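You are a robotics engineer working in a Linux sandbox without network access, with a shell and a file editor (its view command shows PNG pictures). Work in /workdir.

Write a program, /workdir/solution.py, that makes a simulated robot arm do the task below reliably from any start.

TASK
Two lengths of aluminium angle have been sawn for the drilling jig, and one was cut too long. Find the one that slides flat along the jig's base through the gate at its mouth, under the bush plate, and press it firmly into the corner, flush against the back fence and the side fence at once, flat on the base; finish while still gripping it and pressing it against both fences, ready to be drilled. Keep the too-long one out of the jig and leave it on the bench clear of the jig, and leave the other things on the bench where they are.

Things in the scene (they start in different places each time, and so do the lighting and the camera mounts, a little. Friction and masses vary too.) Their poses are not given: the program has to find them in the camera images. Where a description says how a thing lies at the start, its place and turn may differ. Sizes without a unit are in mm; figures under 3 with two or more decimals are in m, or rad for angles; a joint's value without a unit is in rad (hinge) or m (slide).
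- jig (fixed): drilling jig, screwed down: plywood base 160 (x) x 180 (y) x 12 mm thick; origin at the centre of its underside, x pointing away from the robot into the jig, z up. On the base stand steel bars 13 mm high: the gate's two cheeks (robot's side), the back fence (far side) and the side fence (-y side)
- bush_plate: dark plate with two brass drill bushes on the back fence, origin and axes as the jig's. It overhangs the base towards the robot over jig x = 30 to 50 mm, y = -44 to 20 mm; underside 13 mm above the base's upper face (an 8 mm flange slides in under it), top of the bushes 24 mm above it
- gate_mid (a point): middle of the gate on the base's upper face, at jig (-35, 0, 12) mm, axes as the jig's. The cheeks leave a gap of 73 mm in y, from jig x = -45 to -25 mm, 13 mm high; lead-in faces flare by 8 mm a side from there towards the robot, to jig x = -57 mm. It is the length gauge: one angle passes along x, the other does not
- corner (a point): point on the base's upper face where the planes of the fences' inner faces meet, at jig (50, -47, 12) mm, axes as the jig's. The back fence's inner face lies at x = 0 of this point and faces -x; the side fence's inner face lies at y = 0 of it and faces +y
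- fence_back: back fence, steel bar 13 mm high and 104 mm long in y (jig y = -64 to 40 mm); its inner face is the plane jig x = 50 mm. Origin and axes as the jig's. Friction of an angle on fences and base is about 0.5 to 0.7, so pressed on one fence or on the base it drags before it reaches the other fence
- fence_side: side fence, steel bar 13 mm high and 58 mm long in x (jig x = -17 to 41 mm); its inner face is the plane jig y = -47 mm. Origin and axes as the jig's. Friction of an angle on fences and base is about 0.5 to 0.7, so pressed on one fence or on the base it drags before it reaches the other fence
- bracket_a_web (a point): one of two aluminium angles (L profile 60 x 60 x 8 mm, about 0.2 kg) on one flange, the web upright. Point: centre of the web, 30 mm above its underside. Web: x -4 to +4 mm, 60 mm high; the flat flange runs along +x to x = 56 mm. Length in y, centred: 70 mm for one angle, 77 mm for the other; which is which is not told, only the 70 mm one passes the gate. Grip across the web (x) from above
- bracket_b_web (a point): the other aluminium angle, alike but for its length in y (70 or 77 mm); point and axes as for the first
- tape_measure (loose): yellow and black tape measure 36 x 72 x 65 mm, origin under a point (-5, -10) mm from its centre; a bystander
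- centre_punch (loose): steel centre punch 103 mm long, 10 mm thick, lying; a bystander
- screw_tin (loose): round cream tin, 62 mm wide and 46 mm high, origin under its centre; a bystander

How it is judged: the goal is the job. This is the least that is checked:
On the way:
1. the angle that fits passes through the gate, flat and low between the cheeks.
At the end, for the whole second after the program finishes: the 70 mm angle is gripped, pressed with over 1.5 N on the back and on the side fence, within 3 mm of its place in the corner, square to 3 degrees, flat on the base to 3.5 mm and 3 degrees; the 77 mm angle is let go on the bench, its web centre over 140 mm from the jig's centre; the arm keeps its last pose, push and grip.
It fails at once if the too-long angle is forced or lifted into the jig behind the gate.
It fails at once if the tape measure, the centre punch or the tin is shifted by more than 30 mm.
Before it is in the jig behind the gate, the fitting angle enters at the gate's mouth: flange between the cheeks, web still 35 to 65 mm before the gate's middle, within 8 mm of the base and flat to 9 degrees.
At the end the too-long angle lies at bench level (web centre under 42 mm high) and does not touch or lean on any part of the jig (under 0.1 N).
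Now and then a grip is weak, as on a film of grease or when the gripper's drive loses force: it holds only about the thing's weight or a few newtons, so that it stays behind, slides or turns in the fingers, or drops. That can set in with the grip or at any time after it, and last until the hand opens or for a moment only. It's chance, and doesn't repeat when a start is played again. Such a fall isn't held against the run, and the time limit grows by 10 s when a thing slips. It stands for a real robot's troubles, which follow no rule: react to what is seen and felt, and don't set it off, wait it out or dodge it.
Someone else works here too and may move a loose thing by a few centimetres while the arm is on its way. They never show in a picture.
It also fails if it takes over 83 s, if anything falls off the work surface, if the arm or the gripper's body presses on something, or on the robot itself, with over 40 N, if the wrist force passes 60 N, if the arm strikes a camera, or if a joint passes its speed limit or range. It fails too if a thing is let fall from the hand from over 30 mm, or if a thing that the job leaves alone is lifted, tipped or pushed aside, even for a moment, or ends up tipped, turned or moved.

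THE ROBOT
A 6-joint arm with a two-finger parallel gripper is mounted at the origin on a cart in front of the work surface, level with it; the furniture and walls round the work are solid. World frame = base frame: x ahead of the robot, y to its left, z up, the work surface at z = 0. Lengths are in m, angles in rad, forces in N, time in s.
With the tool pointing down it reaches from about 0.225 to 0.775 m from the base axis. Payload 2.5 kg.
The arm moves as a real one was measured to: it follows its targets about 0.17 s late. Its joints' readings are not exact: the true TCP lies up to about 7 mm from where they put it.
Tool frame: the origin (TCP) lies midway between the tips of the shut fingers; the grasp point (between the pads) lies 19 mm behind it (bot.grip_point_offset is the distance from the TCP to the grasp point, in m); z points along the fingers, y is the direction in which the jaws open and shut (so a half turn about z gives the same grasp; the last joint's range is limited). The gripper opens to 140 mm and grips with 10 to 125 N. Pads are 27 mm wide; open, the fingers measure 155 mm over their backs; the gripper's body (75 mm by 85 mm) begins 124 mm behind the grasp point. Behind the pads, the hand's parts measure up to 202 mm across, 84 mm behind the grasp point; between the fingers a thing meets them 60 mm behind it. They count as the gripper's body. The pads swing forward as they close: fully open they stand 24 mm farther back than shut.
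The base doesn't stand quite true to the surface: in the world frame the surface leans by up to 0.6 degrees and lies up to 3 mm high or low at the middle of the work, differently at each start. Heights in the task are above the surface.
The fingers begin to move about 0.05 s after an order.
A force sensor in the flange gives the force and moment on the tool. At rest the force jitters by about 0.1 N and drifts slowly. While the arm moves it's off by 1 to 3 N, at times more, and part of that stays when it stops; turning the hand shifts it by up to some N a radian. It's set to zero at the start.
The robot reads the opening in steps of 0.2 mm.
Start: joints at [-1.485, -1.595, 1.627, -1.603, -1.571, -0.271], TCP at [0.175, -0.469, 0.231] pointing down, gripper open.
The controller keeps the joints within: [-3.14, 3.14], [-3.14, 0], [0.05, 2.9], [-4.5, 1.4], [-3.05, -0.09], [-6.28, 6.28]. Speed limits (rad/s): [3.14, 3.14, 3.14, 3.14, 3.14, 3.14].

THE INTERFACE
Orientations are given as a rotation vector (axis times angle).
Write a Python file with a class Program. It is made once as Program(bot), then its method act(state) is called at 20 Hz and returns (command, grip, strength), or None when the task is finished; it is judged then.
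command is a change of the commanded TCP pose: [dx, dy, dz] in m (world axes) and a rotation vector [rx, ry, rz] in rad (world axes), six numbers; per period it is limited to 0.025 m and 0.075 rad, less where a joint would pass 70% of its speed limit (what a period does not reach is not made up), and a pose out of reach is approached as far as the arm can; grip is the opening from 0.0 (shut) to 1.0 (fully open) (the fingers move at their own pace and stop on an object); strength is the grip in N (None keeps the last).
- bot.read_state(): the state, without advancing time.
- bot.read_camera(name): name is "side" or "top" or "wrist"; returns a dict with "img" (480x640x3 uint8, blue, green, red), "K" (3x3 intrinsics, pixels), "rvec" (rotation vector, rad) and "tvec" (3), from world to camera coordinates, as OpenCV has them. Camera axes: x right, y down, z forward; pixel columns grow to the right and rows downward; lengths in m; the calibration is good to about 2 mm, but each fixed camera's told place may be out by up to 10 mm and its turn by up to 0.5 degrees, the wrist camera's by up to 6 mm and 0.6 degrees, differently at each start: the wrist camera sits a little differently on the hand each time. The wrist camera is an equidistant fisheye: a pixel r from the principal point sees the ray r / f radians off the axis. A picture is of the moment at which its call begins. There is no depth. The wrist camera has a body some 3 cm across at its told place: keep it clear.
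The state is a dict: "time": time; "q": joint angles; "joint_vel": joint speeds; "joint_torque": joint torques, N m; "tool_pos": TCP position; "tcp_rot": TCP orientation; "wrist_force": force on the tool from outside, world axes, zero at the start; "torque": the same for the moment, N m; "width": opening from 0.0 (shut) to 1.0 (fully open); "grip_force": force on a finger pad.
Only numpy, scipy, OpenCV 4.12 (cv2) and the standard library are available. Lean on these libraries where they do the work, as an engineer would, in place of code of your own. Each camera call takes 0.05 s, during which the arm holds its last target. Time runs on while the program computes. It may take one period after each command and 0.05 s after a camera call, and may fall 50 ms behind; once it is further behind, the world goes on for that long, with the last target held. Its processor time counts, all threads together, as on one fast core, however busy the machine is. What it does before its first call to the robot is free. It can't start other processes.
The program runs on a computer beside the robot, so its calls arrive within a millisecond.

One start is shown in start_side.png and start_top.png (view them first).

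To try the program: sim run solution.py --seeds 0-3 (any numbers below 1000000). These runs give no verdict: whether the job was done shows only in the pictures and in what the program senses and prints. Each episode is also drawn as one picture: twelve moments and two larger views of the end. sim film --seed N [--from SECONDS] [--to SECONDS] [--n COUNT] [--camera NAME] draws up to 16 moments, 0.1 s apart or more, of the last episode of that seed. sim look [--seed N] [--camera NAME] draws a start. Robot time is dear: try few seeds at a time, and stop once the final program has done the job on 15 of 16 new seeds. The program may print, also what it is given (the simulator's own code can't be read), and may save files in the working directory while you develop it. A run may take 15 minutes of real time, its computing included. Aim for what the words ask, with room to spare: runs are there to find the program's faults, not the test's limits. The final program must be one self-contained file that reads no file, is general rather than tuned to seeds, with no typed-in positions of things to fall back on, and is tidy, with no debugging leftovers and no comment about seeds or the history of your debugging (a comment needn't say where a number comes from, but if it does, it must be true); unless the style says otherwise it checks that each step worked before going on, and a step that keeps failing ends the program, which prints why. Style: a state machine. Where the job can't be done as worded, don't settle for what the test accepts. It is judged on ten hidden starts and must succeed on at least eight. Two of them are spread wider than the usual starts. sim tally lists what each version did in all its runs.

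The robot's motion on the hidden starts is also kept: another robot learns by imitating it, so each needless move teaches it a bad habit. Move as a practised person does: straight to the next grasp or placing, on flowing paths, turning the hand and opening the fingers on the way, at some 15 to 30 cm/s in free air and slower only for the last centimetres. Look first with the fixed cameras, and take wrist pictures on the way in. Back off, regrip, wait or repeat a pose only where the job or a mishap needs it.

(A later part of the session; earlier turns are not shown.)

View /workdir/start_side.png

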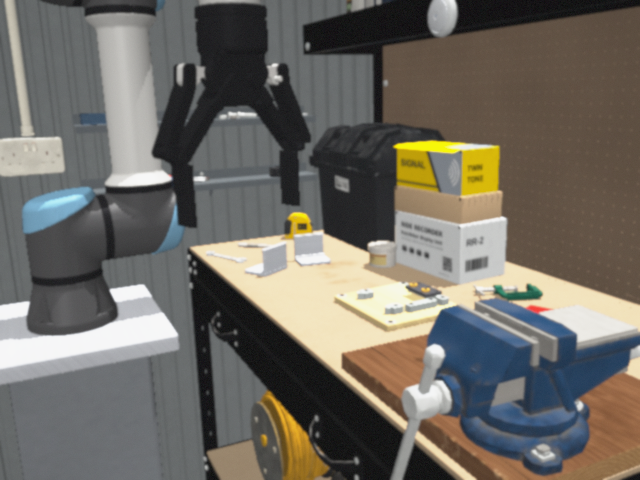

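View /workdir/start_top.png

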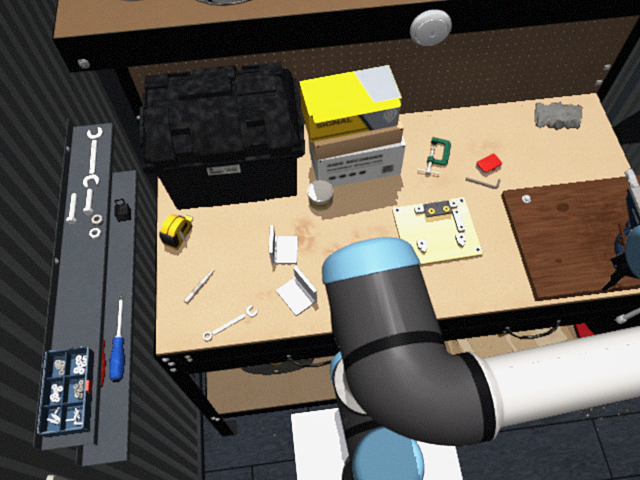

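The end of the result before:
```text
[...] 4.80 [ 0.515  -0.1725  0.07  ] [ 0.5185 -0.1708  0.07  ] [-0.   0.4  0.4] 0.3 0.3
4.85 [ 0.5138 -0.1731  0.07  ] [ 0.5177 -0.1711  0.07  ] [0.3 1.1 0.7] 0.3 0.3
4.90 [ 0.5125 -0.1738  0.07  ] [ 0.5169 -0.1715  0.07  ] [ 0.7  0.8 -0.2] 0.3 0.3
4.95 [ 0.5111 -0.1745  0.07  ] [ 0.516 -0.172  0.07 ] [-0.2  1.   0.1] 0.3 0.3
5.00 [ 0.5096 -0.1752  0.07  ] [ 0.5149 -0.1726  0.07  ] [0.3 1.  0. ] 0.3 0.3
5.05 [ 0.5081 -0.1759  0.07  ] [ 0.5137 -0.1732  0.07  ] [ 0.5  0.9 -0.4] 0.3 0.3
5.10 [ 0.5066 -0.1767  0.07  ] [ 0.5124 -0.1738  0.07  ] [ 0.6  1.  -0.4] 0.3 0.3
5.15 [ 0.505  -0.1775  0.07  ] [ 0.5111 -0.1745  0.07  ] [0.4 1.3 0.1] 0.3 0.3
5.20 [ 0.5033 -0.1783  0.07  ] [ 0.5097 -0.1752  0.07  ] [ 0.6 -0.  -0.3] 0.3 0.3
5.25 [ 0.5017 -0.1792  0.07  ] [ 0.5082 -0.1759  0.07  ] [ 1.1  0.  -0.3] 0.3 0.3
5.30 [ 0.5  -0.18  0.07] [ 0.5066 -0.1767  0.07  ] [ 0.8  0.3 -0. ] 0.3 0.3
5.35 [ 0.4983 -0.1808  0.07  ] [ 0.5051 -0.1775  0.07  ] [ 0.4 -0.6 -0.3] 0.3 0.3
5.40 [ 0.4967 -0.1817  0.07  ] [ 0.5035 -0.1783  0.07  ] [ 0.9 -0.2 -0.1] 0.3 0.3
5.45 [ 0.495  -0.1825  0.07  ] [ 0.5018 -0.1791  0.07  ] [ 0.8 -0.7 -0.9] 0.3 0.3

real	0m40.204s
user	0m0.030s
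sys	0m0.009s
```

```bash
cd /workdir; python3 - <<'E'
import pickle,cv2,numpy as np
log,pics=pickle.load(open('data/fly.pkl','rb'))
def M(ix,f): 
    ims=[pics[i][2]['img'] for i in ix]
    cv2.imwrite(f,np.vstack([np.hstack(ims[i:i+2]) for i in range(0,len(ims),2)]))
M([3,5,8,9,10,11],'pics/m0.png');M([16,18,20,21,25,27],'pics/m1.png')
E
```

View /workdir/pics/m0.png

View /workdir/pics/m1.png

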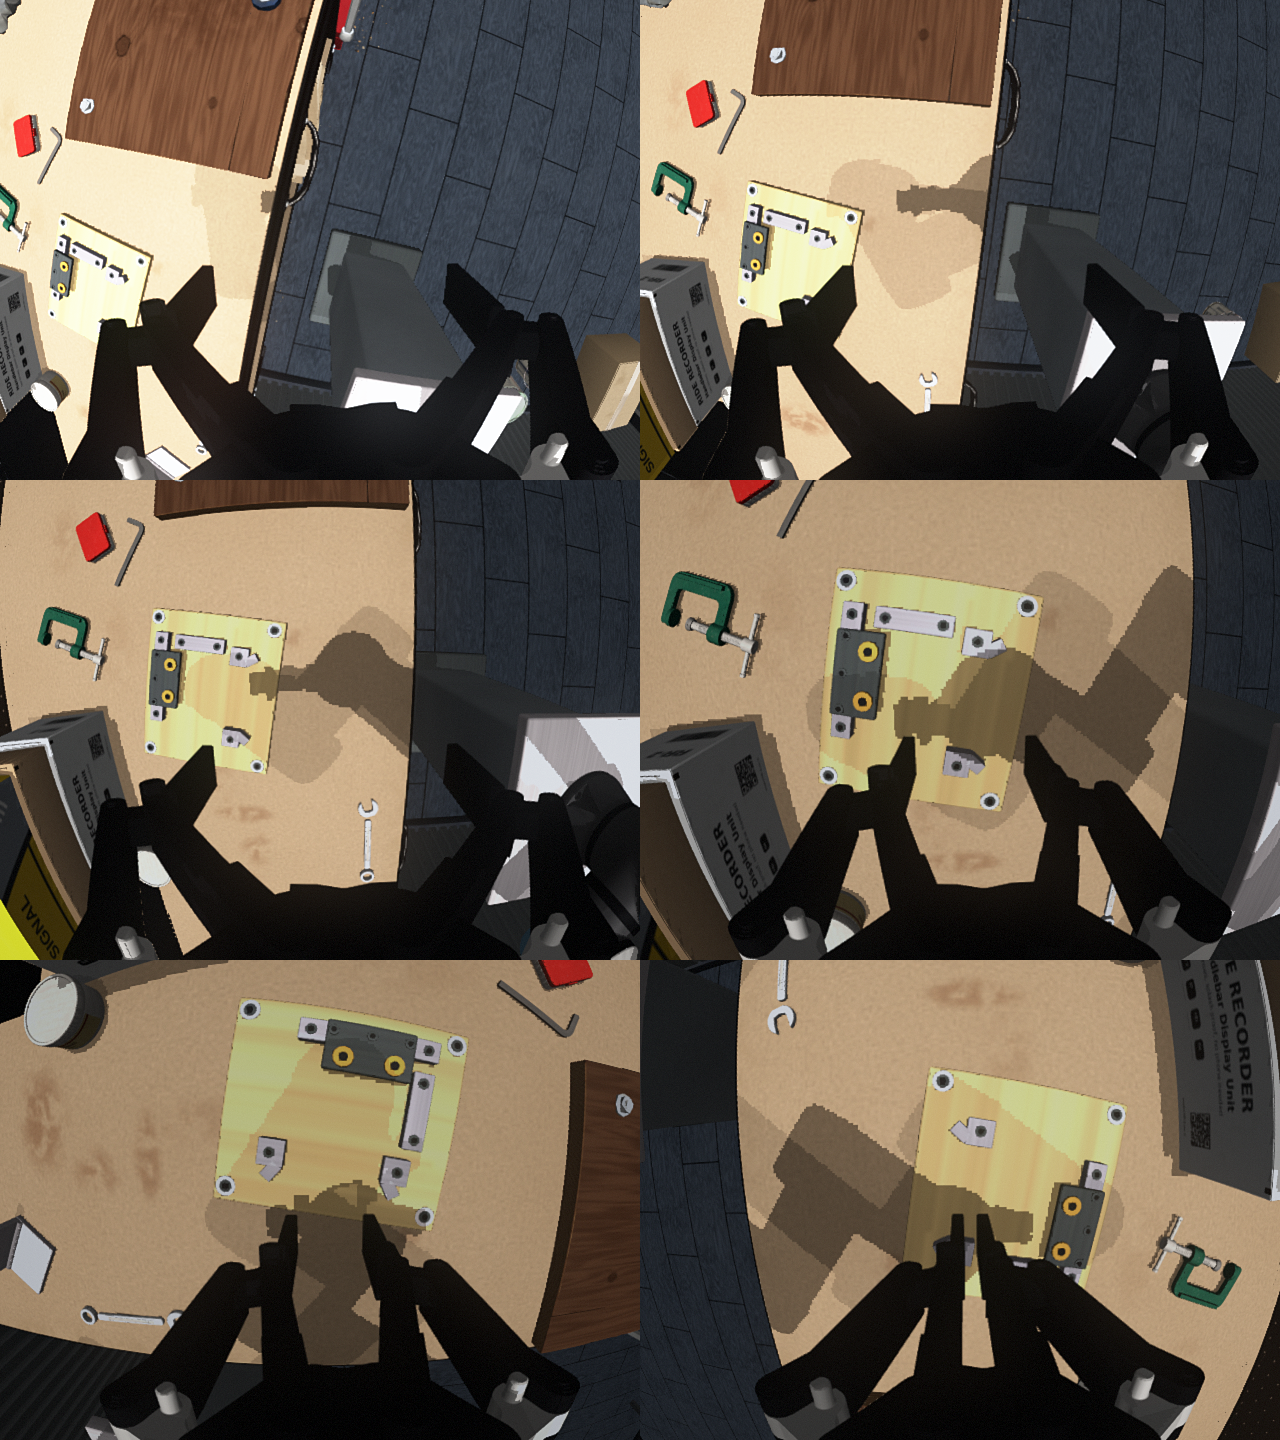

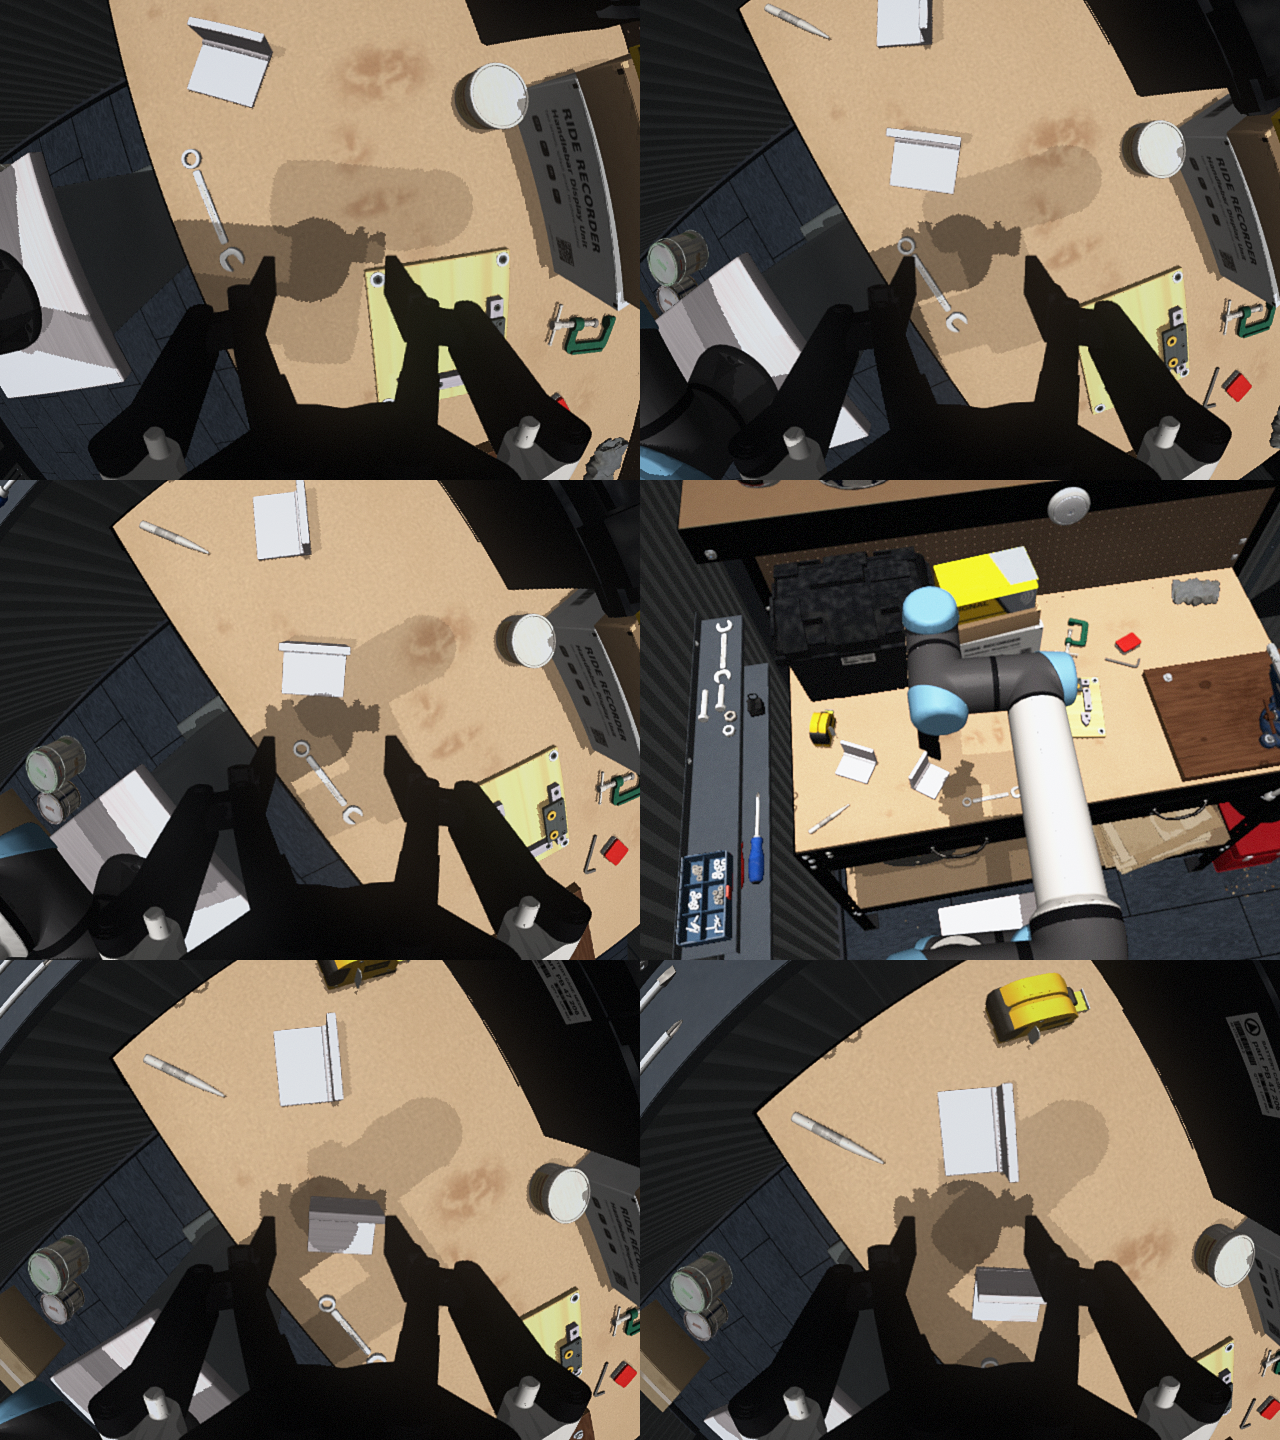

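```bash
cd /workdir; cat > dev/r.py <<'E'
import pickle,cv2,numpy as np
from scipy.spatial.transform import Rotation as R
log,pics=pickle.load(open('data/fly.pkl','rb'))
def proj(c,P):
    Rc=R.from_rotvec(np.ravel(c['rvec'])).as_matrix();q=P@Rc.T+np.ravel(c['tvec']);K=np.array(c['K'])
    r=np.hypot(q[...,0],q[...,1]);s=np.arctan2(r,q[...,2])/r*K[0,0]
    return q[...,:2]*s[...,None]+K[:2,2]
X,Y=np.meshgrid(np.arange(0.65,0.41,-0.0004),np.arange(-0.07,-0.31,-0.0004),indexing='ij')
ims=[]
for i in (8,9,10,11):
    c=pics[i][2]
    ims.append(cv2.remap(c['img'],proj(c,np.stack([X,Y,0*X+.025],-1)).astype(np.float32),None,cv2.INTER_CUBIC))
cv2.imwrite('pics/m0.png',np.vstack([np.hstack(ims[:2]),np.hstack(ims[2:])]))
def chroma(im):
    f=im.astype(np.float32);y=(f[...,1]+f[...,2])/2
    return (y-f[...,0])/(y+10)
ims=[]
for s in (2,11,20):
    d=pickle.load(open(f'data/s{s}.pkl','rb'))
    ims.append(np.hstack([chroma(d['top']['img'])[130:380,130:560],chroma(d['side']['img'])[130:380,130:560],chroma(d['wrist']['img'])[230:,:300]]))
ims.append(np.hstack([chroma(pics[3][2]['img'])[150:400,:300],chroma(pics[9][2]['img'])[80:330,100:530],chroma(pics[25][2]['img'])[50:300,100:530]]))
cv2.imwrite('pics/m1.png',cv2.applyColorMap(np.clip((np.vstack(ims)+.1)*400,0,255).astype(np.uint8),cv2.COLORMAP_TURBO))
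E
python3 dev/r.py
```

View /workdir/pics/m0.png

View /workdir/pics/m1.png

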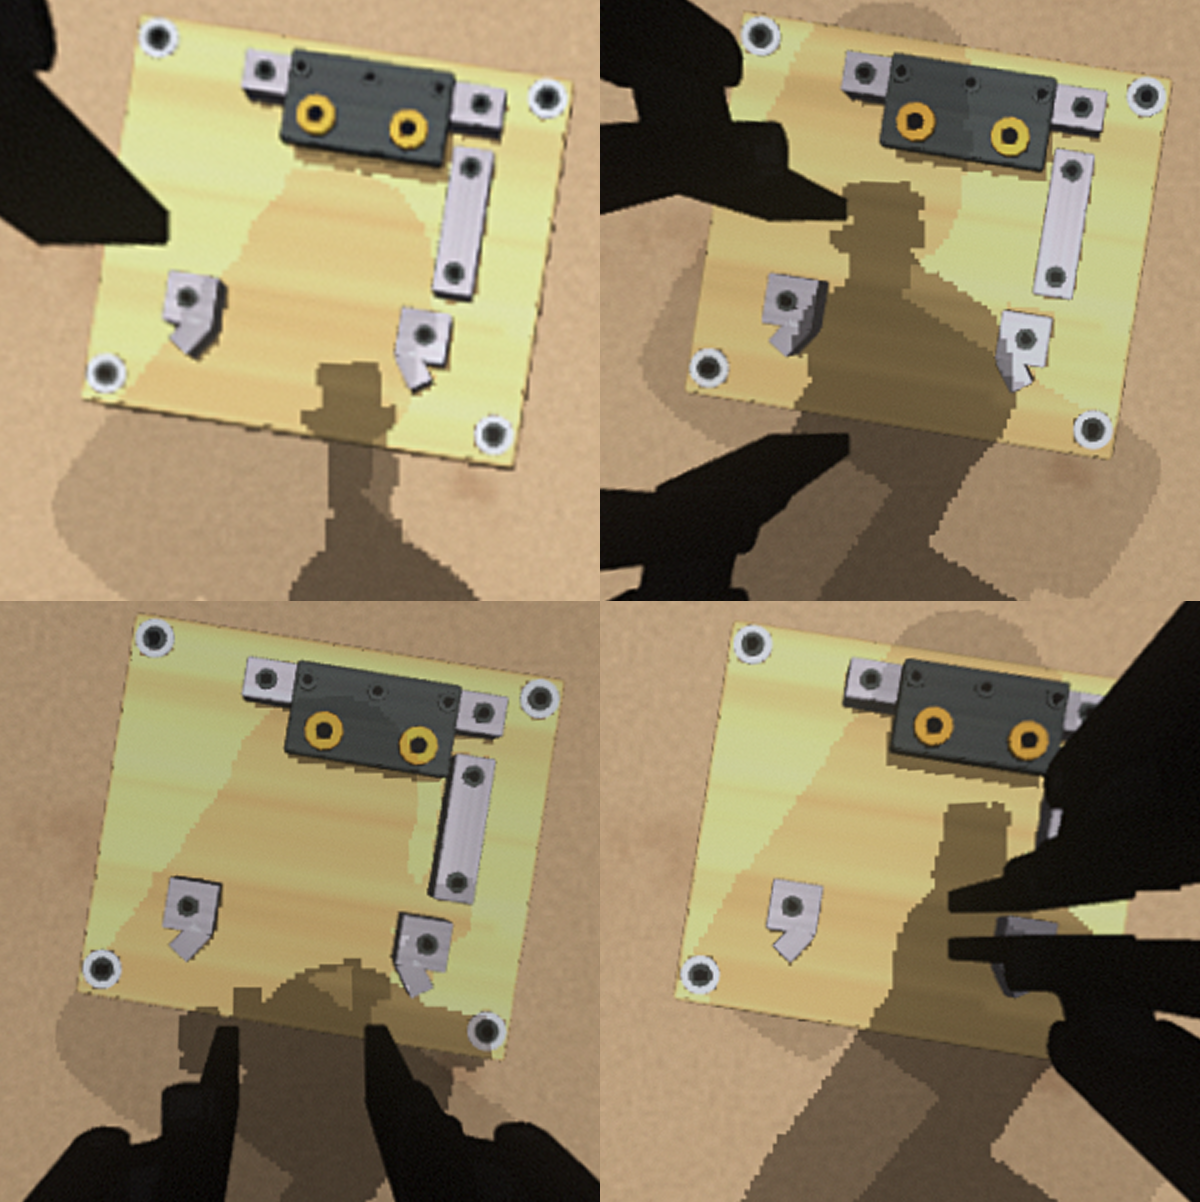

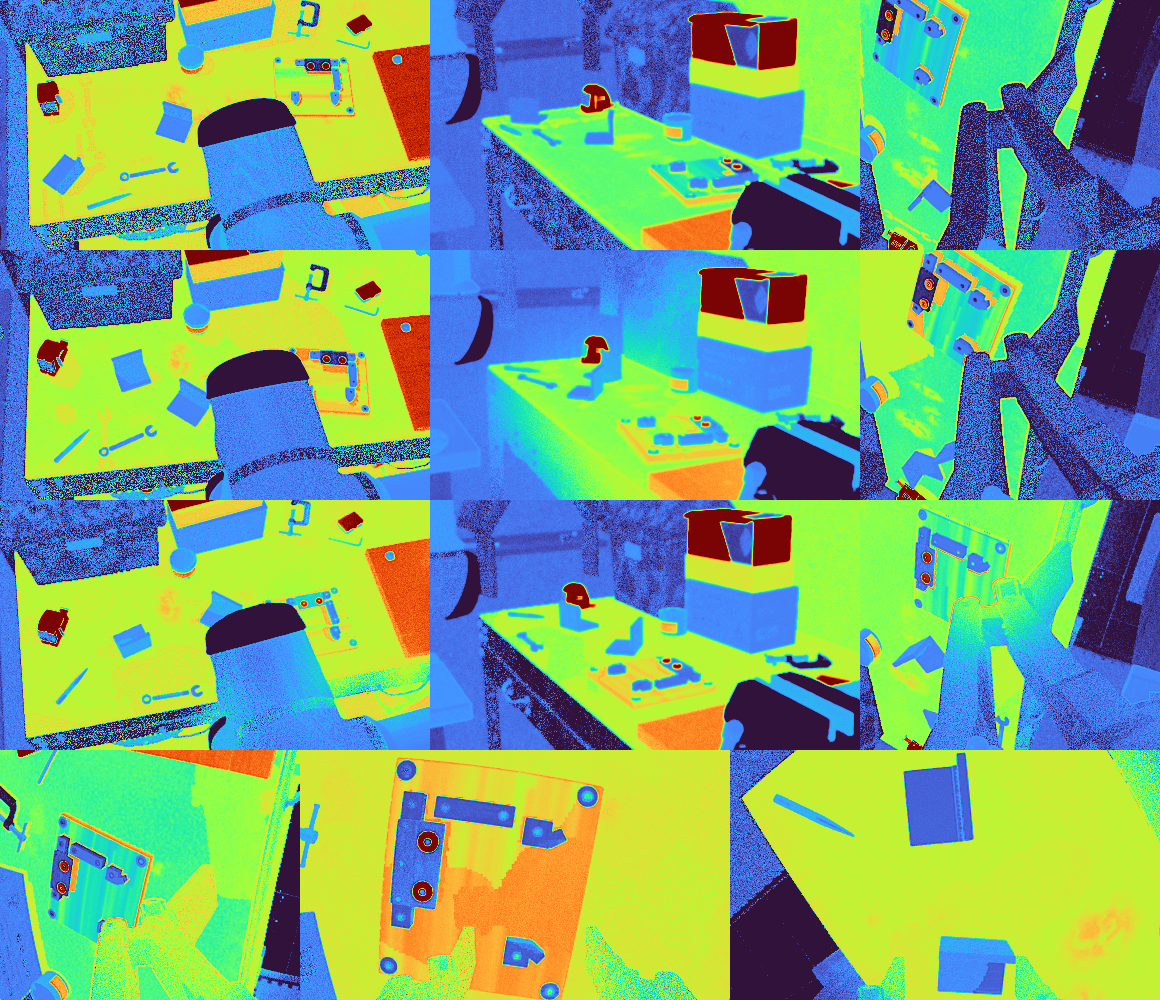

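```bash
cd /workdir; cat > dev/vis.py <<'E'
from dataclasses import dataclass

import cv2
import numpy as np
from scipy.spatial.transform import Rotation

cv2.setNumThreads(1)
MM = 1e-3
DEG = np.pi / 180
SHORT, LONG = 70 * MM, 77 * MM
BENCH_X, BENCH_Y = (0.26, 0.72), (-0.50, 0.50)


# ---------------------------------------------------------------- poses (4 x 4 matrices)

def pose(position=(0, 0, 0), rotvec=(0, 0, 0)):
    T = np.eye(4)
    T[:3, :3] = cv2.Rodrigues(np.array(rotvec, float))[0]
    T[:3, 3] = position
    return T


def apply(T, points):
    return points @ T[:3, :3].T + T[:3, 3]


def rotvec_of(T):
    return Rotation.from_matrix(T[:3, :3]).as_rotvec()


def yaw_of(T):
    return np.arctan2(T[1, 0], T[0, 0])


def wrap(angle):
    return (angle + np.pi) % (2 * np.pi) - np.pi


inv = np.linalg.inv
norm = np.linalg.norm


def unit(v):
    return v / (norm(v, axis=-1, keepdims=True) + 1e-12)


# ---------------------------------------------------------------- shapes

class Shape:
    """A union of upright convex prisms, each (outline, z0, z1) in mm, with samples along its edges."""

    def __init__(self, prisms, spacing):
        self.corners, planes, samples = [], [], []
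        up = np.array([0.0, 0.0, 1.0])
        for outline, z0, z1 in prisms:
            ring = cv2.convexHull(np.float32(outline))[:, 0].astype(float)
            low, high = (np.c_[ring, np.full(len(ring), z)] * MM for z in (z0, z1))
            sides = unit(np.cross(np.roll(low, -1, 0) - low, up))
            self.corners.append(np.vstack([low, high]))
            planes.append(np.vstack([np.c_[sides, (sides * low).sum(1)], [*up, z1 * MM], [*-up, -z0 * MM]]))
            for i, side in enumerate(sides):
                j = (i + 1) % len(sides)
                for a, b, other in ((low[i], low[j], -up), (high[i], high[j], up), (low[j], high[j], sides[j])):
                    count = int(round(norm(b - a) / spacing))
                    samples += [(a + (b - a) * (k + 0.5) / count, unit(b - a), side, other) for k in range(count)]
        self.points, self.tangents, self.face_a, self.face_b = np.array(samples).transpose(1, 0, 2)
        self.first_plane = np.cumsum([0] + [len(p) for p in planes[:-1]])
        self.planes = np.vstack(planes)

    def covers(self, eye, points):
        """Whether the sight lines from the eye through the points meet the shape."""
        normals = self.planes[:, :3]
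        rate = (points - eye) @ normals.T
        reach = (self.planes[:, 3] - normals @ eye) / (rate + 1e-15)
        enter = np.maximum.reduceat(np.where(rate < 0, reach, -np.inf), self.first_plane, axis=1)
        leave = np.minimum.reduceat(np.where(rate >= 0, reach, np.inf), self.first_plane, axis=1)
        return (enter < leave).any(1)

    def outline(self, eye):
        """Points on the silhouette seen from the eye, and their outward directions."""
        sight = self.points - eye
        rim = ((self.face_a * sight).sum(1) < 0) != ((self.face_b * sight).sum(1) < 0)
        points = self.points[rim]
        out = unit(np.cross(self.tangents[rim], sight[rim]))
        out *= np.sign((out * (self.face_a + self.face_b)[rim]).sum(1))[:, None]
        free = ~(self.covers(eye, points + 0.5 * MM * out) | self.covers(eye, points + 2.5 * MM * out))
        return points[free], out[free]


def box(x0, x1, y0, y1, z0, z1):
    return [(x0, y0), (x1, y0), (x1, y1), (x0, y1)], z0, z1


def disc(x, y, radius, z0, z1):
    turn = np.arange(10) * np.pi / 5
    return np.c_[x + radius * np.cos(turn), y + radius * np.sin(turn)], z0, z1


def angle_shape(length):
    """Origin on the underside, below the middle of the web; the flange runs along +x."""
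    half = length / MM / 2
    return Shape([box(-4, 4, -half, half, 0, 60), box(4, 56, -half, half, 0, 8)], 3 * MM)


def jig_shape():
    """The jig's metal parts: fences, bush plate, cheeks with their lead-ins, and corner washers."""
    parts = [box(50, 66, -64, 40, 12, 25), box(-17, 41, -63, -47, 12, 25), box(30, 66, -44, 20, 25, 33)]
    for s in (-1, 1):
        parts += [box(-45, -25, s * 36.5, s * 56.5, 12, 25),
                  ([(-45, s * 36.5), (-57, s * 44.5), (-51.5, s * 52.8), (-39.5, s * 44.8)], 12, 25),
                  disc(70, s * 80, 7.7, 12, 13), disc(-70, s * 80, 7.7, 12, 13)]
    return Shape(parts, 4 * MM)


ANGLES = {length: angle_shape(length) for length in (SHORT, LONG)}
JIG = jig_shape()


# ---------------------------------------------------------------- vision

def tint_and_light(bgr):
    """Yellowness per brightness (high on wood, near zero on metal, alike in shadow) and brightness."""
    light = (bgr[..., 1] + bgr[..., 2]) / 2
    return (light - bgr[..., 0]) / (light + 10), light


class View:
    """One picture with its camera model."""

    def __init__(self, picture, fisheye):
        self.image = picture["img"].astype(np.float32)
        self.K = np.array(picture["K"], float)
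        self.from_world = pose(np.ravel(picture["tvec"]), np.ravel(picture["rvec"]))
        self.eye = inv(self.from_world)[:3, 3]
        self.fisheye = fisheye

    def project(self, points):
        p = apply(self.from_world, points)
        if self.fisheye:
            r = np.hypot(p[..., 0], p[..., 1]) + 1e-12
            scale = np.arctan2(r, p[..., 2]) / r
        else:
            scale = 1 / p[..., 2]
        return p[..., :2] * (scale * self.K[0, 0])[..., None] + self.K[:2, 2]

    def sample(self, points):
        """Colours at a 2-D array of world points; black outside the picture."""
        return cv2.remap(self.image, self.project(points).astype(np.float32), None, cv2.INTER_LINEAR)

    def pixel_size(self, points):
        return norm(points - self.eye, axis=-1) / self.K[0, 0]


def find_edges(view, points, out, reach):
    """Distance along `out` from each point to a metal-to-wood edge within `reach` pixels.

    Also returns where an edge was found, and where wood is seen, so that one should have been."""
    pixel = view.pixel_size(points)
    steps = np.arange(-reach - 2, reach + 2.1, 0.5)
    bgr = view.sample(points[:, None] + out[:, None] * (pixel[:, None] * steps)[..., None])
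    tint, light = tint_and_light(bgr)
    smooth = cv2.blur(tint, (3, 1))
    metal, wood = smooth[:, :-8], smooth[:, 8:]
    lit = (light[:, :-8] > 0.2 * light[:, 8:]) & (light[:, :-8] > 28) & (light[:, 8:] > 32)
    valid = lit & (wood - metal > 0.08) & (metal < 0.55 * wood) & (metal > -0.15)
    rise = np.where(valid, np.minimum(wood - metal, 0.3) + (smooth[:, 5:-3] - smooth[:, 3:-5]), 0)
    best = (rise * (1 - 0.4 * (steps[4:-4] / reach) ** 2)).argmax(1)
    rows = np.arange(len(points))
    # Yellowness itself mixes linearly across an edge, so its area under the step places the edge.
    yellow = (tint * (light + 10))[rows[:, None], best[:, None] + np.arange(9)]
    share = np.clip((yellow - yellow[:, :1]) / np.maximum(yellow[:, -1:] - yellow[:, :1], 1), 0, 1)
    offset = steps[4:-4][best] + 2.25 - 0.5 * share.sum(1)
    middle = len(steps) // 2
    in_sight = light[:, middle - 4:middle + 5].min(1) > np.maximum(32, 0.2 * light[:, middle + 4])
    return offset * pixel, valid[rows, best], in_sight


@dataclass
class Fit:
    """A shape's pose in one picture."""
    pose: np.ndarray
    stretch: float      # how much longer in y the thing is than the shape
    matched: float      # share of the whole outline that lies on an edge
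    quality: float      # the same, of the outline that is in sight


def fit_shape(view, shape, guess, sigma, reaches, stretch_sigma=1e-6, hidden_by=()):
    """Move a shape's outline onto the picture's edges.

    sigma: how far the guess may be out (shift and turn, in the shape's axes); reaches: search
    ranges in pixels, one per round; hidden_by: (shape, pose) pairs that cover the background."""
    prior = 1 / np.r_[sigma, stretch_sigma] ** 2
    x = np.zeros(7)
    T = guess
    for reach in reaches:
        local, local_out = shape.outline(apply(inv(T), view.eye))
        ends = 0.5 * np.sign(local[:, 1]) * (np.abs(local[:, 1]) > np.abs(shape.points[:, 1]).max() - 1e-6)
        points = apply(T, local + np.outer(ends * x[6], (0, 1, 0)))
        out = local_out @ T[:3, :3].T
        offset, found, in_sight = find_edges(view, points, out, reach)
        for other, other_pose in hidden_by:
            back = inv(other_pose)
            clear = ~other.covers(apply(back, view.eye), apply(back, points + 2 * MM * out))
            found, in_sight = found & clear, in_sight & clear
        pixel = view.pixel_size(points)
        J = np.c_[local_out, np.cross(local, local_out), ends * local_out[:, 1]] / pixel[:, None]
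        error = offset / pixel
        step = np.zeros(7)
        for scale in np.geomspace(reach / 2, max(0.4, reach / 8), 4):
            weight = found / (1 + ((error - J @ step) / scale) ** 2) ** 2
            step = np.linalg.solve((J.T * weight) @ J + np.diag(prior), (J.T * weight) @ error - prior * x)
        x += step
        T = guess @ pose(x[:3], x[3:6])
    hits = found * np.exp(-0.5 * ((error - J @ step) / 0.8) ** 2)
    return Fit(T, x[6], hits.mean(), hits.sum() / max((in_sight | (hits > 0.5)).sum(), 1))


def evidence(bgr, wood_tint, wood_light):
    """+1 for metal, -1 for wood, 0 for what is neither: dark, blue or out of the picture."""
    tint, light = tint_and_light(bgr)
    known = (light > 0.2 * wood_light) & (tint > -0.12)
    return (np.clip((0.5 - tint / wood_tint) * 4, -1, 1) * known).astype(np.float32)


def ground_grid(x_range, y_range, cell, z):
    X, Y = np.meshgrid(np.arange(*x_range, cell), np.arange(*y_range, cell), indexing="ij")
    return np.dstack([X, Y, np.full_like(X, z)])


def wood_colour(view):
    tint, light = tint_and_light(view.sample(ground_grid(BENCH_X, BENCH_Y, 0.02, 0)))
    wood = (tint > 0.1) & (tint < 0.4) & (light > 70)
    return (np.median(tint[wood]), np.median(light[wood])) if wood.any() else (0.25, 200)


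def facing_grid(view, centre, half, cell):
    """Square of world points about `centre` that faces the camera, and its two axes."""
    ahead = unit(centre - view.eye)
    right = unit(np.cross(view.from_world[1, :3], ahead))
    axes = np.array([right, np.cross(ahead, right)])
    ticks = np.arange(-half, half + 1) * cell
    return centre + np.dstack(np.meshgrid(ticks, ticks)) @ axes, axes


def metal_spots(view, count, near=None, radius=None):
    """Places on the bench with a lump of metal and wood about it, best first."""
    cell = 5 * MM
    grid = ground_grid(BENCH_X, BENCH_Y, cell, 0.02)
    seen = evidence(view.sample(grid), *wood_colour(view))
    core = cv2.GaussianBlur(seen, (0, 0), 0.012 / cell)
    score = np.where(core > -0.1, core - cv2.GaussianBlur(seen, (0, 0), 0.04 / cell), 0)
    if near is not None:
        score[norm(grid[..., :2] - near[:2], axis=-1) > radius] = 0
    peaks = (score > 0.3) & (score == cv2.dilate(score, np.ones((15, 15), np.uint8)))
    return grid[peaks][np.argsort(-score[peaks])[:count]]


def guess_poses(view, shape, anchor, spot, yaws, count):
    """Resting poses whose silhouettes best match the picture with the shape's `anchor` near `spot`."""
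    cell, play = 3 * MM, 11
    half = int(max(norm(c - anchor, axis=1).max() for c in shape.corners) / cell) + 6
    spot = view.eye + (spot - view.eye) * (anchor[2] - view.eye[2]) / (spot[2] - view.eye[2])
    grid, axes = facing_grid(view, spot, half + play, cell)
    seen = evidence(view.sample(grid), *wood_colour(view))
    ahead = spot - view.eye
    results = []
    for yaw in yaws:
        T = pose(spot, (0, 0, yaw)) @ pose(-anchor)
        mask = np.zeros((2 * half + 1,) * 2, np.uint8)
        for corners in shape.corners:
            rays = apply(T, corners) - view.eye
            flat = (rays * (ahead @ ahead / (rays @ ahead))[:, None]) @ axes.T / cell + half
            cv2.fillConvexPoly(mask, cv2.convexHull(np.int32(flat * 16)), 1, shift=4)
        template = 2 * np.float32(mask) - cv2.dilate(mask, np.ones((7, 7), np.uint8))
        match = cv2.matchTemplate(seen, template, cv2.TM_CCORR) / np.abs(template).sum()
        _, score, _, where = cv2.minMaxLoc(match)
        ray = ahead + (np.array(where) - play) * cell @ axes
        T[:3, 3] += ray * ahead[2] / ray[2] - ahead
        results.append((score, T))
    scores = np.array([score for score, _ in results])
    peaks = np.flatnonzero((scores >= np.roll(scores, 1)) & (scores >= np.roll(scores, -1)) & (scores > 0.35))
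    return [results[i][1] for i in peaks[np.argsort(-scores[peaks])[:count]]]


RESTING = np.array([20 * MM, 20 * MM, 6 * MM, 0.7 * DEG, 0.7 * DEG, 15 * DEG])


def angle_at(view, spot):
    guesses = guess_poses(view, ANGLES[SHORT], np.array([15, 0, 20]) * MM, spot, np.arange(0, 360, 15) * DEG, 4)
    fits = [fit_shape(view, ANGLES[SHORT], g, RESTING, (6, 4, 2, 2), 5 * MM) for g in guesses]
    return sorted(fits, key=lambda f: -f.matched)


def jig_at(view, spot):
    guesses = guess_poses(view, JIG, np.array([50, -12, 30]) * MM, spot, np.arange(-60, 61, 6) * DEG, 1)
    return [fit_shape(view, JIG, g, RESTING, (6, 4, 2, 2)) for g in guesses]
E
cat > dev/draw.py <<'E'
import numpy as np,cv2
def draw(V,im,view,shape,T,col=(0,0,255),s=1,off=(0,0)):
    p,o=shape.outline(V.apply(V.inv(T),view.eye))
    for u in view.project(V.apply(T,p)):
        cv2.circle(im,tuple(np.int32(((u-off+.5)*s-.5)*16)),12,col,-1,cv2.LINE_AA,4)
E
cat > dev/t1.py <<'E'
import sys,pickle,time;sys.path.insert(0,'dev')
import vis as V,numpy as np,cv2
from draw import draw
cam=sys.argv[1];ims=[]
for s in range(24):
    d=pickle.load(open(f'data/s{s}.pkl','rb'));v=V.View(d[cam],cam=='wrist')
    t=time.process_time();sp=V.metal_spots(v,7)
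    im=cv2.resize(d[cam]['img'],None,fx=2,fy=2)
    print('seed',s)
    for p in sp:
        t1=time.process_time();fa=V.angle_at(v,p);t2=time.process_time();fj=V.jig_at(v,p);t3=time.process_time()
        cv2.circle(im,tuple(np.int32(v.project(p)*2)),4,(255,0,0),-1)
        if (fa and fa[0].matched>.4) or (fj and fj[0].matched>.25):
          print('  ',p[:2].round(3),' | '.join('%.2f %.2f y%4.0f L%.1f z%.0f'%(f.matched,f.quality,np.degrees(V.yaw_of(f.pose)),70+f.stretch*1e3,f.pose[2,3]*1e3) for f in fa[:2]),'JIG',['%.2f %.2f %.0f'%(f.matched,f.quality,np.degrees(V.yaw_of(f.pose))) for f in fj],'%.0f %.0f ms'%((t2-t1)*1e3,(t3-t2)*1e3))
        if fa and fa[0].matched>.5: draw(V,im,v,V.ANGLES[V.SHORT],fa[0].pose,s=2)
        if fj and fj[0].matched>.3: draw(V,im,v,V.JIG,fj[0].pose,(0,160,0),s=2)
    ims.append({'top':im[340:700,300:1060],'side':im[380:740,300:1060],'wrist':im[360:960,:380]}[cam])
for k in range(3):
    n=4 if cam=='wrist' else 2
    cv2.imwrite(f'pics/m{k}.png',np.vstack([np.hstack(ims[k*8+i:k*8+i+n]) for i in range(0,8,n)]))
E
OMP_NUM_THREADS=1 OPENBLAS_NUM_THREADS=1 python3 dev/t1.py top
```

```text
seed 0
   [0.515 0.205] 0.94 0.94 y  12 L76.8 z2 | 0.35 0.35 y 120 L69.9 z0 JIG ['0.13 0.13 13'] 23 33 ms
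   [ 0.715 -0.15 ] 0.45 0.45 y   7 L71.7 z0 | 0.38 0.38 y  72 L72.3 z-0 JIG ['0.14 0.14 43'] 25 32 ms
   [0.515 0.   ] 0.51 0.51 y  35 L69.6 z0 | 0.14 0.14 y 107 L70.0 z-0 JIG [] 19 25 ms
   [ 0.6   -0.265]  JIG ['0.75 0.75 -12'] 13 32 ms
seed 1
   [0.485 0.295] 0.97 0.97 y -61 L75.0 z-0 | 0.64 0.64 y-150 L60.7 z-1 JIG ['0.15 0.15 29'] 24 29 ms
   [ 0.715 -0.14 ] 0.44 0.44 y   7 L70.3 z0 | 0.43 0.43 y -21 L70.9 z1 JIG [] 23 23 ms
   [ 0.595 -0.21 ]  JIG ['0.71 0.71 10'] 12 29 ms
seed 2
   [0.43  0.345] 0.95 0.95 y  46 L77.1 z1 | 0.51 0.51 y -44 L60.9 z-1 JIG [] 24 24 ms
   [0.53  0.095] 0.92 0.92 y 151 L69.8 z-1 | 0.57 0.57 y -28 L71.6 z0 JIG ['0.16 0.16 -29'] 23 29 ms
   [ 0.715 -0.1  ] 0.43 0.43 y   5 L70.1 z0 | 0.22 0.22 y-110 L70.0 z0 JIG [] 24 23 ms
   [0.67  0.035] 0.46 0.46 y  -4 L61.4 z-1 | 0.29 0.29 y 140 L66.2 z-1 JIG [] 23 23 ms
   [ 0.61  -0.265]  JIG ['0.81 0.81 -9'] 13 29 ms
seed 3
   [0.545 0.19 ] 0.96 0.96 y  46 L75.2 z-1 | 0.47 0.47 y-134 L76.3 z1 JIG ['0.09 0.09 26'] 23 28 ms
   [ 0.715 -0.15 ] 0.44 0.44 y   7 L70.6 z0 | 0.40 0.40 y  74 L71.1 z0 JIG ['0.20 0.20 50'] 23 28 ms
   [0.52 0.05] 0.88 0.88 y  37 L68.7 z-1 | 0.45 0.45 y 127 L67.1 z-0 JIG [] 23 22 ms
   [0.66 0.03] 0.48 0.48 y  -5 L61.2 z-1 | 0.32 0.32 y 137 L66.4 z-1 JIG [] 23 24 ms
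   [ 0.62  -0.235]  JIG ['0.78 0.78 2'] 13 29 ms
seed 4
   [0.405 0.14 ] 0.96 0.96 y-127 L68.4 z-1 | 0.55 0.55 y  52 L69.0 z-0 JIG ['0.13 0.14 -36'] 23 28 ms
   [0.46 0.28] 0.94 0.94 y 151 L75.2 z-1 | 0.54 0.54 y -28 L75.7 z1 JIG ['0.12 0.13 -42'] 23 29 ms
   [0.645 0.035] 0.49 0.49 y -12 L59.6 z-1 | 0.33 0.33 y-100 L70.0 z-0 JIG [] 23 23 ms
   [ 0.715 -0.155] 0.43 0.43 y   6 L70.1 z0 | 0.40 0.40 y  72 L71.2 z-0 JIG ['0.17 0.17 46'] 23 29 ms
   [ 0.59 -0.22]  JIG ['0.74 0.74 -10'] 12 28 ms
seed 5
   [0.505 0.15 ] 0.94 0.94 y -37 L68.7 z-2 | 0.50 0.50 y-127 L59.4 z-0 JIG ['0.09 0.09 -18'] 24 28 ms
   [0.655 0.035] 0.50 0.50 y  -9 L61.1 z-1 | 0.31 0.32 y -99 L66.9 z-0 JIG [] 23 24 ms
   [ 0.715 -0.16 ] 0.43 0.43 y   6 L70.7 z0 | 0.39 0.39 y  74 L71.4 z-0 JIG [] 24 24 ms
   [ 0.61 -0.18]  JIG ['0.68 0.68 -5'] 12 29 ms
seed 6
   [0.53  0.175] 0.98 0.98 y -29 L69.1 z-0 | 0.50 0.50 y-119 L60.5 z-1 JIG ['0.15 0.15 -26'] 25 31 ms
   [ 0.715 -0.11 ] 0.48 0.48 y   7 L71.3 z0 | 0.46 0.46 y  96 L87.1 z2 JIG [] 25 24 ms
   [0.665 0.035] 0.50 0.50 y  -3 L61.6 z-1 | 0.32 0.32 y 139 L65.4 z-1 JIG [] 24 23 ms
   [ 0.58  -0.285]  JIG ['0.87 0.87 -3'] 12 28 ms
seed 7
   [0.415 0.35 ] 0.96 0.96 y -61 L76.9 z3 | 0.71 0.71 y-151 L61.3 z-1 JIG [] 23 23 ms
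   [ 0.715 -0.13 ] 0.43 0.43 y   6 L71.1 z1 | 0.42 0.42 y -21 L69.6 z0 JIG ['0.13 0.13 49'] 23 28 ms
   [0.665 0.04 ] 0.52 0.52 y -10 L61.6 z-1 | 0.34 0.35 y-101 L69.9 z0 JIG [] 23 23 ms
   [ 0.6   -0.235]  JIG ['0.71 0.71 -6'] 12 28 ms
seed 8
   [0.46  0.325] 0.96 0.96 y-115 L69.0 z0 | 0.54 0.54 y  64 L69.6 z-0 JIG ['0.15 0.15 63'] 23 28 ms
   [ 0.715 -0.155] 0.45 0.45 y   6 L71.3 z0 | 0.39 0.39 y  72 L71.8 z-0 JIG [] 22 22 ms
   [0.665 0.03 ] 0.52 0.52 y -10 L61.6 z-1 | 0.31 0.31 y 138 L65.6 z-1 JIG [] 23 22 ms
   [0.53 0.06] 0.90 0.90 y-147 L75.9 z0 | 0.49 0.49 y  31 L76.2 z1 JIG ['0.13 0.13 -57'] 20 28 ms
   [ 0.59  -0.155]  JIG ['0.66 0.66 7'] 12 28 ms
seed 9
   [0.435 0.265] 0.97 0.97 y -35 L69.3 z-1 | 0.51 0.51 y  55 L60.5 z-1 JIG ['0.15 0.15 -33'] 23 28 ms
   [0.555 0.12 ] 0.96 0.96 y -51 L75.8 z0 | 0.51 0.51 y-141 L60.4 z-1 JIG ['0.12 0.12 -46'] 20 29 ms
   [ 0.715 -0.115] 0.45 0.45 y  94 L87.6 z2 | 0.44 0.44 y   5 L70.1 z-0 JIG [] 22 22 ms
   [0.67 0.04] 0.47 0.47 y  -5 L61.6 z-1 | 0.31 0.31 y-100 L69.3 z0 JIG [] 22 22 ms
   [ 0.555 -0.17 ]  JIG ['0.53 0.53 6'] 12 26 ms
seed 10
   [0.49 0.08] 0.89 0.89 y -70 L69.3 z-0 | 0.58 0.58 y-159 L61.7 z-0 JIG ['0.09 0.09 -57'] 23 27 ms
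   [ 0.715 -0.15 ] 0.44 0.44 y   6 L71.8 z1 | 0.42 0.42 y -20 L69.0 z0 JIG [] 23 22 ms
   [0.43 0.23] 0.96 0.96 y 144 L75.9 z1 | 0.54 0.54 y -36 L76.4 z0 JIG ['0.11 0.11 -45'] 22 27 ms
   [ 0.61 -0.18]  JIG ['0.77 0.77 -8'] 12 27 ms
seed 11
   [0.54  0.205] 0.96 0.96 y-165 L69.4 z-0 | 0.62 0.62 y  14 L69.9 z-0 JIG ['0.07 0.07 -51'] 23 28 ms
   [0.5 0.2] 0.96 0.96 y-165 L69.4 z-0 | 0.62 0.62 y  14 L69.9 z-0 JIG ['0.07 0.07 -60'] 22 27 ms
   [0.42  0.095] 0.79 0.79 y 140 L76.6 z-1 | 0.53 0.53 y -39 L76.4 z1 JIG ['0.13 0.13 -39'] 22 27 ms
   [ 0.715 -0.155] 0.44 0.44 y   7 L71.2 z0 | 0.39 0.39 y  74 L72.7 z0 JIG ['0.12 0.12 -19'] 23 27 ms
   [ 0.505 -0.27 ]  JIG ['0.73 0.75 -10'] 12 28 ms
seed 12
   [0.515 0.13 ] 0.96 0.96 y-110 L69.6 z1 | 0.54 0.54 y  69 L70.0 z-0 JIG ['0.08 0.08 -60'] 22 28 ms
   [0.495 0.315] 0.97 0.97 y 136 L75.6 z0 | 0.52 0.52 y -44 L76.2 z0 JIG ['0.15 0.15 48'] 21 27 ms
   [0.66 0.04] 0.50 0.50 y  -4 L61.5 z-1 | 0.33 0.34 y-100 L69.9 z0 JIG [] 22 22 ms
   [ 0.715 -0.15 ] 0.44 0.44 y   8 L70.6 z0 | 0.42 0.42 y -20 L70.1 z0 JIG [] 22 22 ms
   [ 0.62 -0.18]  JIG ['0.75 0.75 -8'] 12 26 ms
seed 13
   [0.48 0.15] 0.98 0.98 y  27 L70.1 z0 | 0.56 0.56 y 117 L60.6 z-2 JIG ['0.09 0.09 -1'] 22 27 ms
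   [0.565 0.265] 0.97 0.97 y  70 L76.4 z2 | 0.52 0.52 y 159 L60.9 z-0 JIG ['0.13 0.13 70'] 22 27 ms
   [0.675 0.04 ] 0.46 0.46 y  -7 L62.3 z-1 | 0.34 0.34 y-101 L68.2 z-0 JIG [] 22 22 ms
   [ 0.6   -0.235]  JIG ['0.77 0.77 -6'] 12 27 ms
   [ 0.55 -0.27]  JIG ['0.77 0.77 -6'] 12 27 ms
seed 14
   [0.51  0.305] 0.98 0.98 y  74 L69.0 z-2 | 0.54 0.54 y 164 L59.6 z-1 JIG ['0.13 0.13 74'] 23 29 ms
   [0.43  0.165] 0.96 0.96 y 111 L75.9 z1 | 0.54 0.54 y -68 L76.1 z1 JIG ['0.12 0.12 -12'] 24 29 ms
   [ 0.715 -0.135] 0.45 0.45 y   7 L71.8 z0 | 0.39 0.39 y  75 L71.9 z-0 JIG [] 23 23 ms
   [0.66 0.05] 0.46 0.46 y  -9 L62.7 z-1 | 0.31 0.31 y 135 L66.6 z-1 JIG [] 23 23 ms
   [ 0.625 -0.14 ]  JIG ['0.67 0.67 9'] 12 28 ms
seed 15
   [0.43  0.235] 0.93 0.93 y-113 L68.6 z-2 | 0.55 0.55 y  66 L68.8 z-0 JIG ['0.08 0.08 -52'] 23 27 ms
   [ 0.715 -0.1  ] 0.44 0.44 y   9 L71.4 z0 | 0.36 0.36 y 161 L69.8 z0 JIG [] 17 22 ms
   [ 0.55  -0.255]  JIG ['0.72 0.72 -10'] 12 27 ms
   [ 0.715 -0.155] 0.45 0.45 y   8 L71.8 z0 | 0.38 0.38 y  74 L69.6 z-0 JIG [] 19 21 ms
seed 16
   [0.44  0.285] 0.93 0.93 y  32 L75.5 z2 | 0.36 0.36 y 138 L69.8 z0 JIG ['0.13 0.13 33'] 22 28 ms
   [0.435 0.135] 0.95 0.95 y 145 L68.9 z-0 | 0.57 0.57 y -34 L69.5 z-0 JIG ['0.16 0.18 56'] 22 27 ms
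   [ 0.715 -0.16 ] 0.43 0.43 y   8 L70.2 z0 | 0.41 0.41 y  73 L72.6 z-0 JIG [] 22 23 ms
   [ 0.57 -0.28]  JIG ['0.83 0.83 -3'] 12 26 ms
   [ 0.52 -0.32]  JIG ['0.83 0.83 -3'] 11 26 ms
seed 17
   [0.475 0.345] 0.98 0.98 y  28 L69.9 z-0 | 0.51 0.51 y-151 L70.3 z0 JIG ['0.10 0.10 29'] 22 27 ms
   [0.37  0.155] 0.95 0.95 y-142 L75.8 z-1 | 0.56 0.56 y  37 L76.4 z1 JIG ['0.14 0.14 -51'] 22 28 ms
   [ 0.545 -0.215]  JIG ['0.60 0.60 -3'] 12 28 ms
   [ 0.715 -0.155] 0.41 0.41 y  71 L72.4 z-1 JIG [] 15 23 ms
seed 18
   [0.465 0.315] 0.96 0.96 y -28 L68.7 z-2 | 0.50 0.50 y-118 L59.4 z-1 JIG ['0.09 0.09 3'] 23 29 ms
   [ 0.715 -0.14 ] 0.45 0.45 y   7 L70.2 z0 | 0.39 0.39 y  74 L72.2 z-0 JIG [] 23 23 ms
   [0.66  0.045] 0.47 0.47 y  -5 L61.2 z-1 | 0.29 0.29 y -90 L66.3 z-0 JIG [] 23 24 ms
   [ 0.56 -0.25]  JIG ['0.70 0.70 -10'] 12 27 ms
   [0.44  0.065] 0.44 0.44 y  -4 L70.1 z-0 | 0.40 0.40 y -95 L74.9 z1 JIG [] 23 23 ms
seed 19
   [0.385 0.2  ] 0.93 0.93 y  96 L69.4 z1 | 0.72 0.72 y -84 L69.6 z-0 JIG [] 23 22 ms
   [0.49 0.14] 0.95 0.95 y   2 L76.4 z-1 | 0.34 0.34 y 109 L69.8 z0 JIG ['0.15 0.15 -1'] 20 27 ms
   [ 0.715 -0.13 ] 0.44 0.44 y   7 L71.5 z0 | 0.40 0.40 y  74 L72.2 z0 JIG [] 23 22 ms
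   [0.665 0.05 ] 0.52 0.52 y  -7 L61.1 z-1 | 0.32 0.32 y -98 L67.0 z-0 JIG [] 22 22 ms
   [ 0.62  -0.155]  JIG ['0.70 0.70 -10'] 13 29 ms
seed 20
   [0.48  0.175] 0.98 0.98 y  16 L70.6 z-1 | 0.48 0.48 y 106 L60.3 z-1 JIG ['0.12 0.12 17'] 24 29 ms
   [ 0.715 -0.155] 0.45 0.45 y   8 L71.5 z0 | 0.40 0.40 y  74 L72.1 z0 JIG ['0.11 0.11 43'] 24 29 ms
   [0.66 0.03] 0.47 0.47 y -11 L62.2 z-1 | 0.33 0.33 y 138 L64.8 z-1 JIG [] 23 23 ms
   [ 0.53 -0.04] 0.56 0.56 y 137 L75.7 z1 | 0.35 0.35 y  49 L85.6 z1 JIG [] 23 23 ms
seed 21
   [0.51  0.365] 0.97 0.97 y  34 L70.9 z-1 | 0.51 0.51 y -56 L60.0 z-1 JIG ['0.09 0.09 53'] 23 28 ms
   [0.675 0.04 ] 0.46 0.46 y -11 L60.5 z-1 | 0.33 0.33 y 138 L66.9 z-1 JIG [] 23 24 ms
   [0.43 0.09] 0.75 0.75 y-145 L75.9 z1 | 0.41 0.41 y 125 L79.0 z1 JIG ['0.09 0.09 -62'] 24 28 ms
   [ 0.54  -0.245]  JIG ['0.69 0.69 -10'] 12 28 ms
seed 22
   [0.435 0.15 ] 0.98 0.98 y  32 L69.9 z-1 | 0.53 0.53 y 122 L60.0 z-1 JIG ['0.08 0.08 -1'] 25 30 ms
   [0.565 0.18 ] 0.96 0.96 y -29 L76.1 z-0 | 0.41 0.41 y-118 L70.7 z-1 JIG ['0.17 0.17 -25'] 24 29 ms
   [ 0.715 -0.16 ] 0.44 0.44 y   7 L71.4 z0 | 0.40 0.40 y  74 L71.5 z-0 JIG ['0.13 0.13 47'] 23 28 ms
   [0.66 0.03] 0.47 0.47 y  -5 L62.1 z-1 | 0.31 0.31 y 139 L65.5 z-1 JIG [] 23 23 ms
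   [ 0.62  -0.215]  JIG ['0.82 0.82 3'] 12 30 ms
seed 23
   [0.425 0.25 ] 0.97 0.97 y -51 L76.8 z2 | 0.54 0.54 y-141 L61.2 z-1 JIG ['0.16 0.16 -52'] 24 29 ms
   [ 0.715 -0.16 ] 0.43 0.43 y   7 L70.4 z0 | 0.40 0.40 y  73 L72.2 z0 JIG [] 22 23 ms
   [0.53  0.025] 0.74 0.74 y-148 L69.7 z-0 | 0.35 0.35 y  29 L71.2 z0 JIG [] 23 23 ms
   [0.665 0.025] 0.44 0.44 y  -6 L61.9 z-1 | 0.30 0.30 y 138 L66.2 z-1 JIG [] 22 22 ms
   [ 0.6  -0.26]  JIG ['0.82 0.82 -9'] 12 28 ms
```

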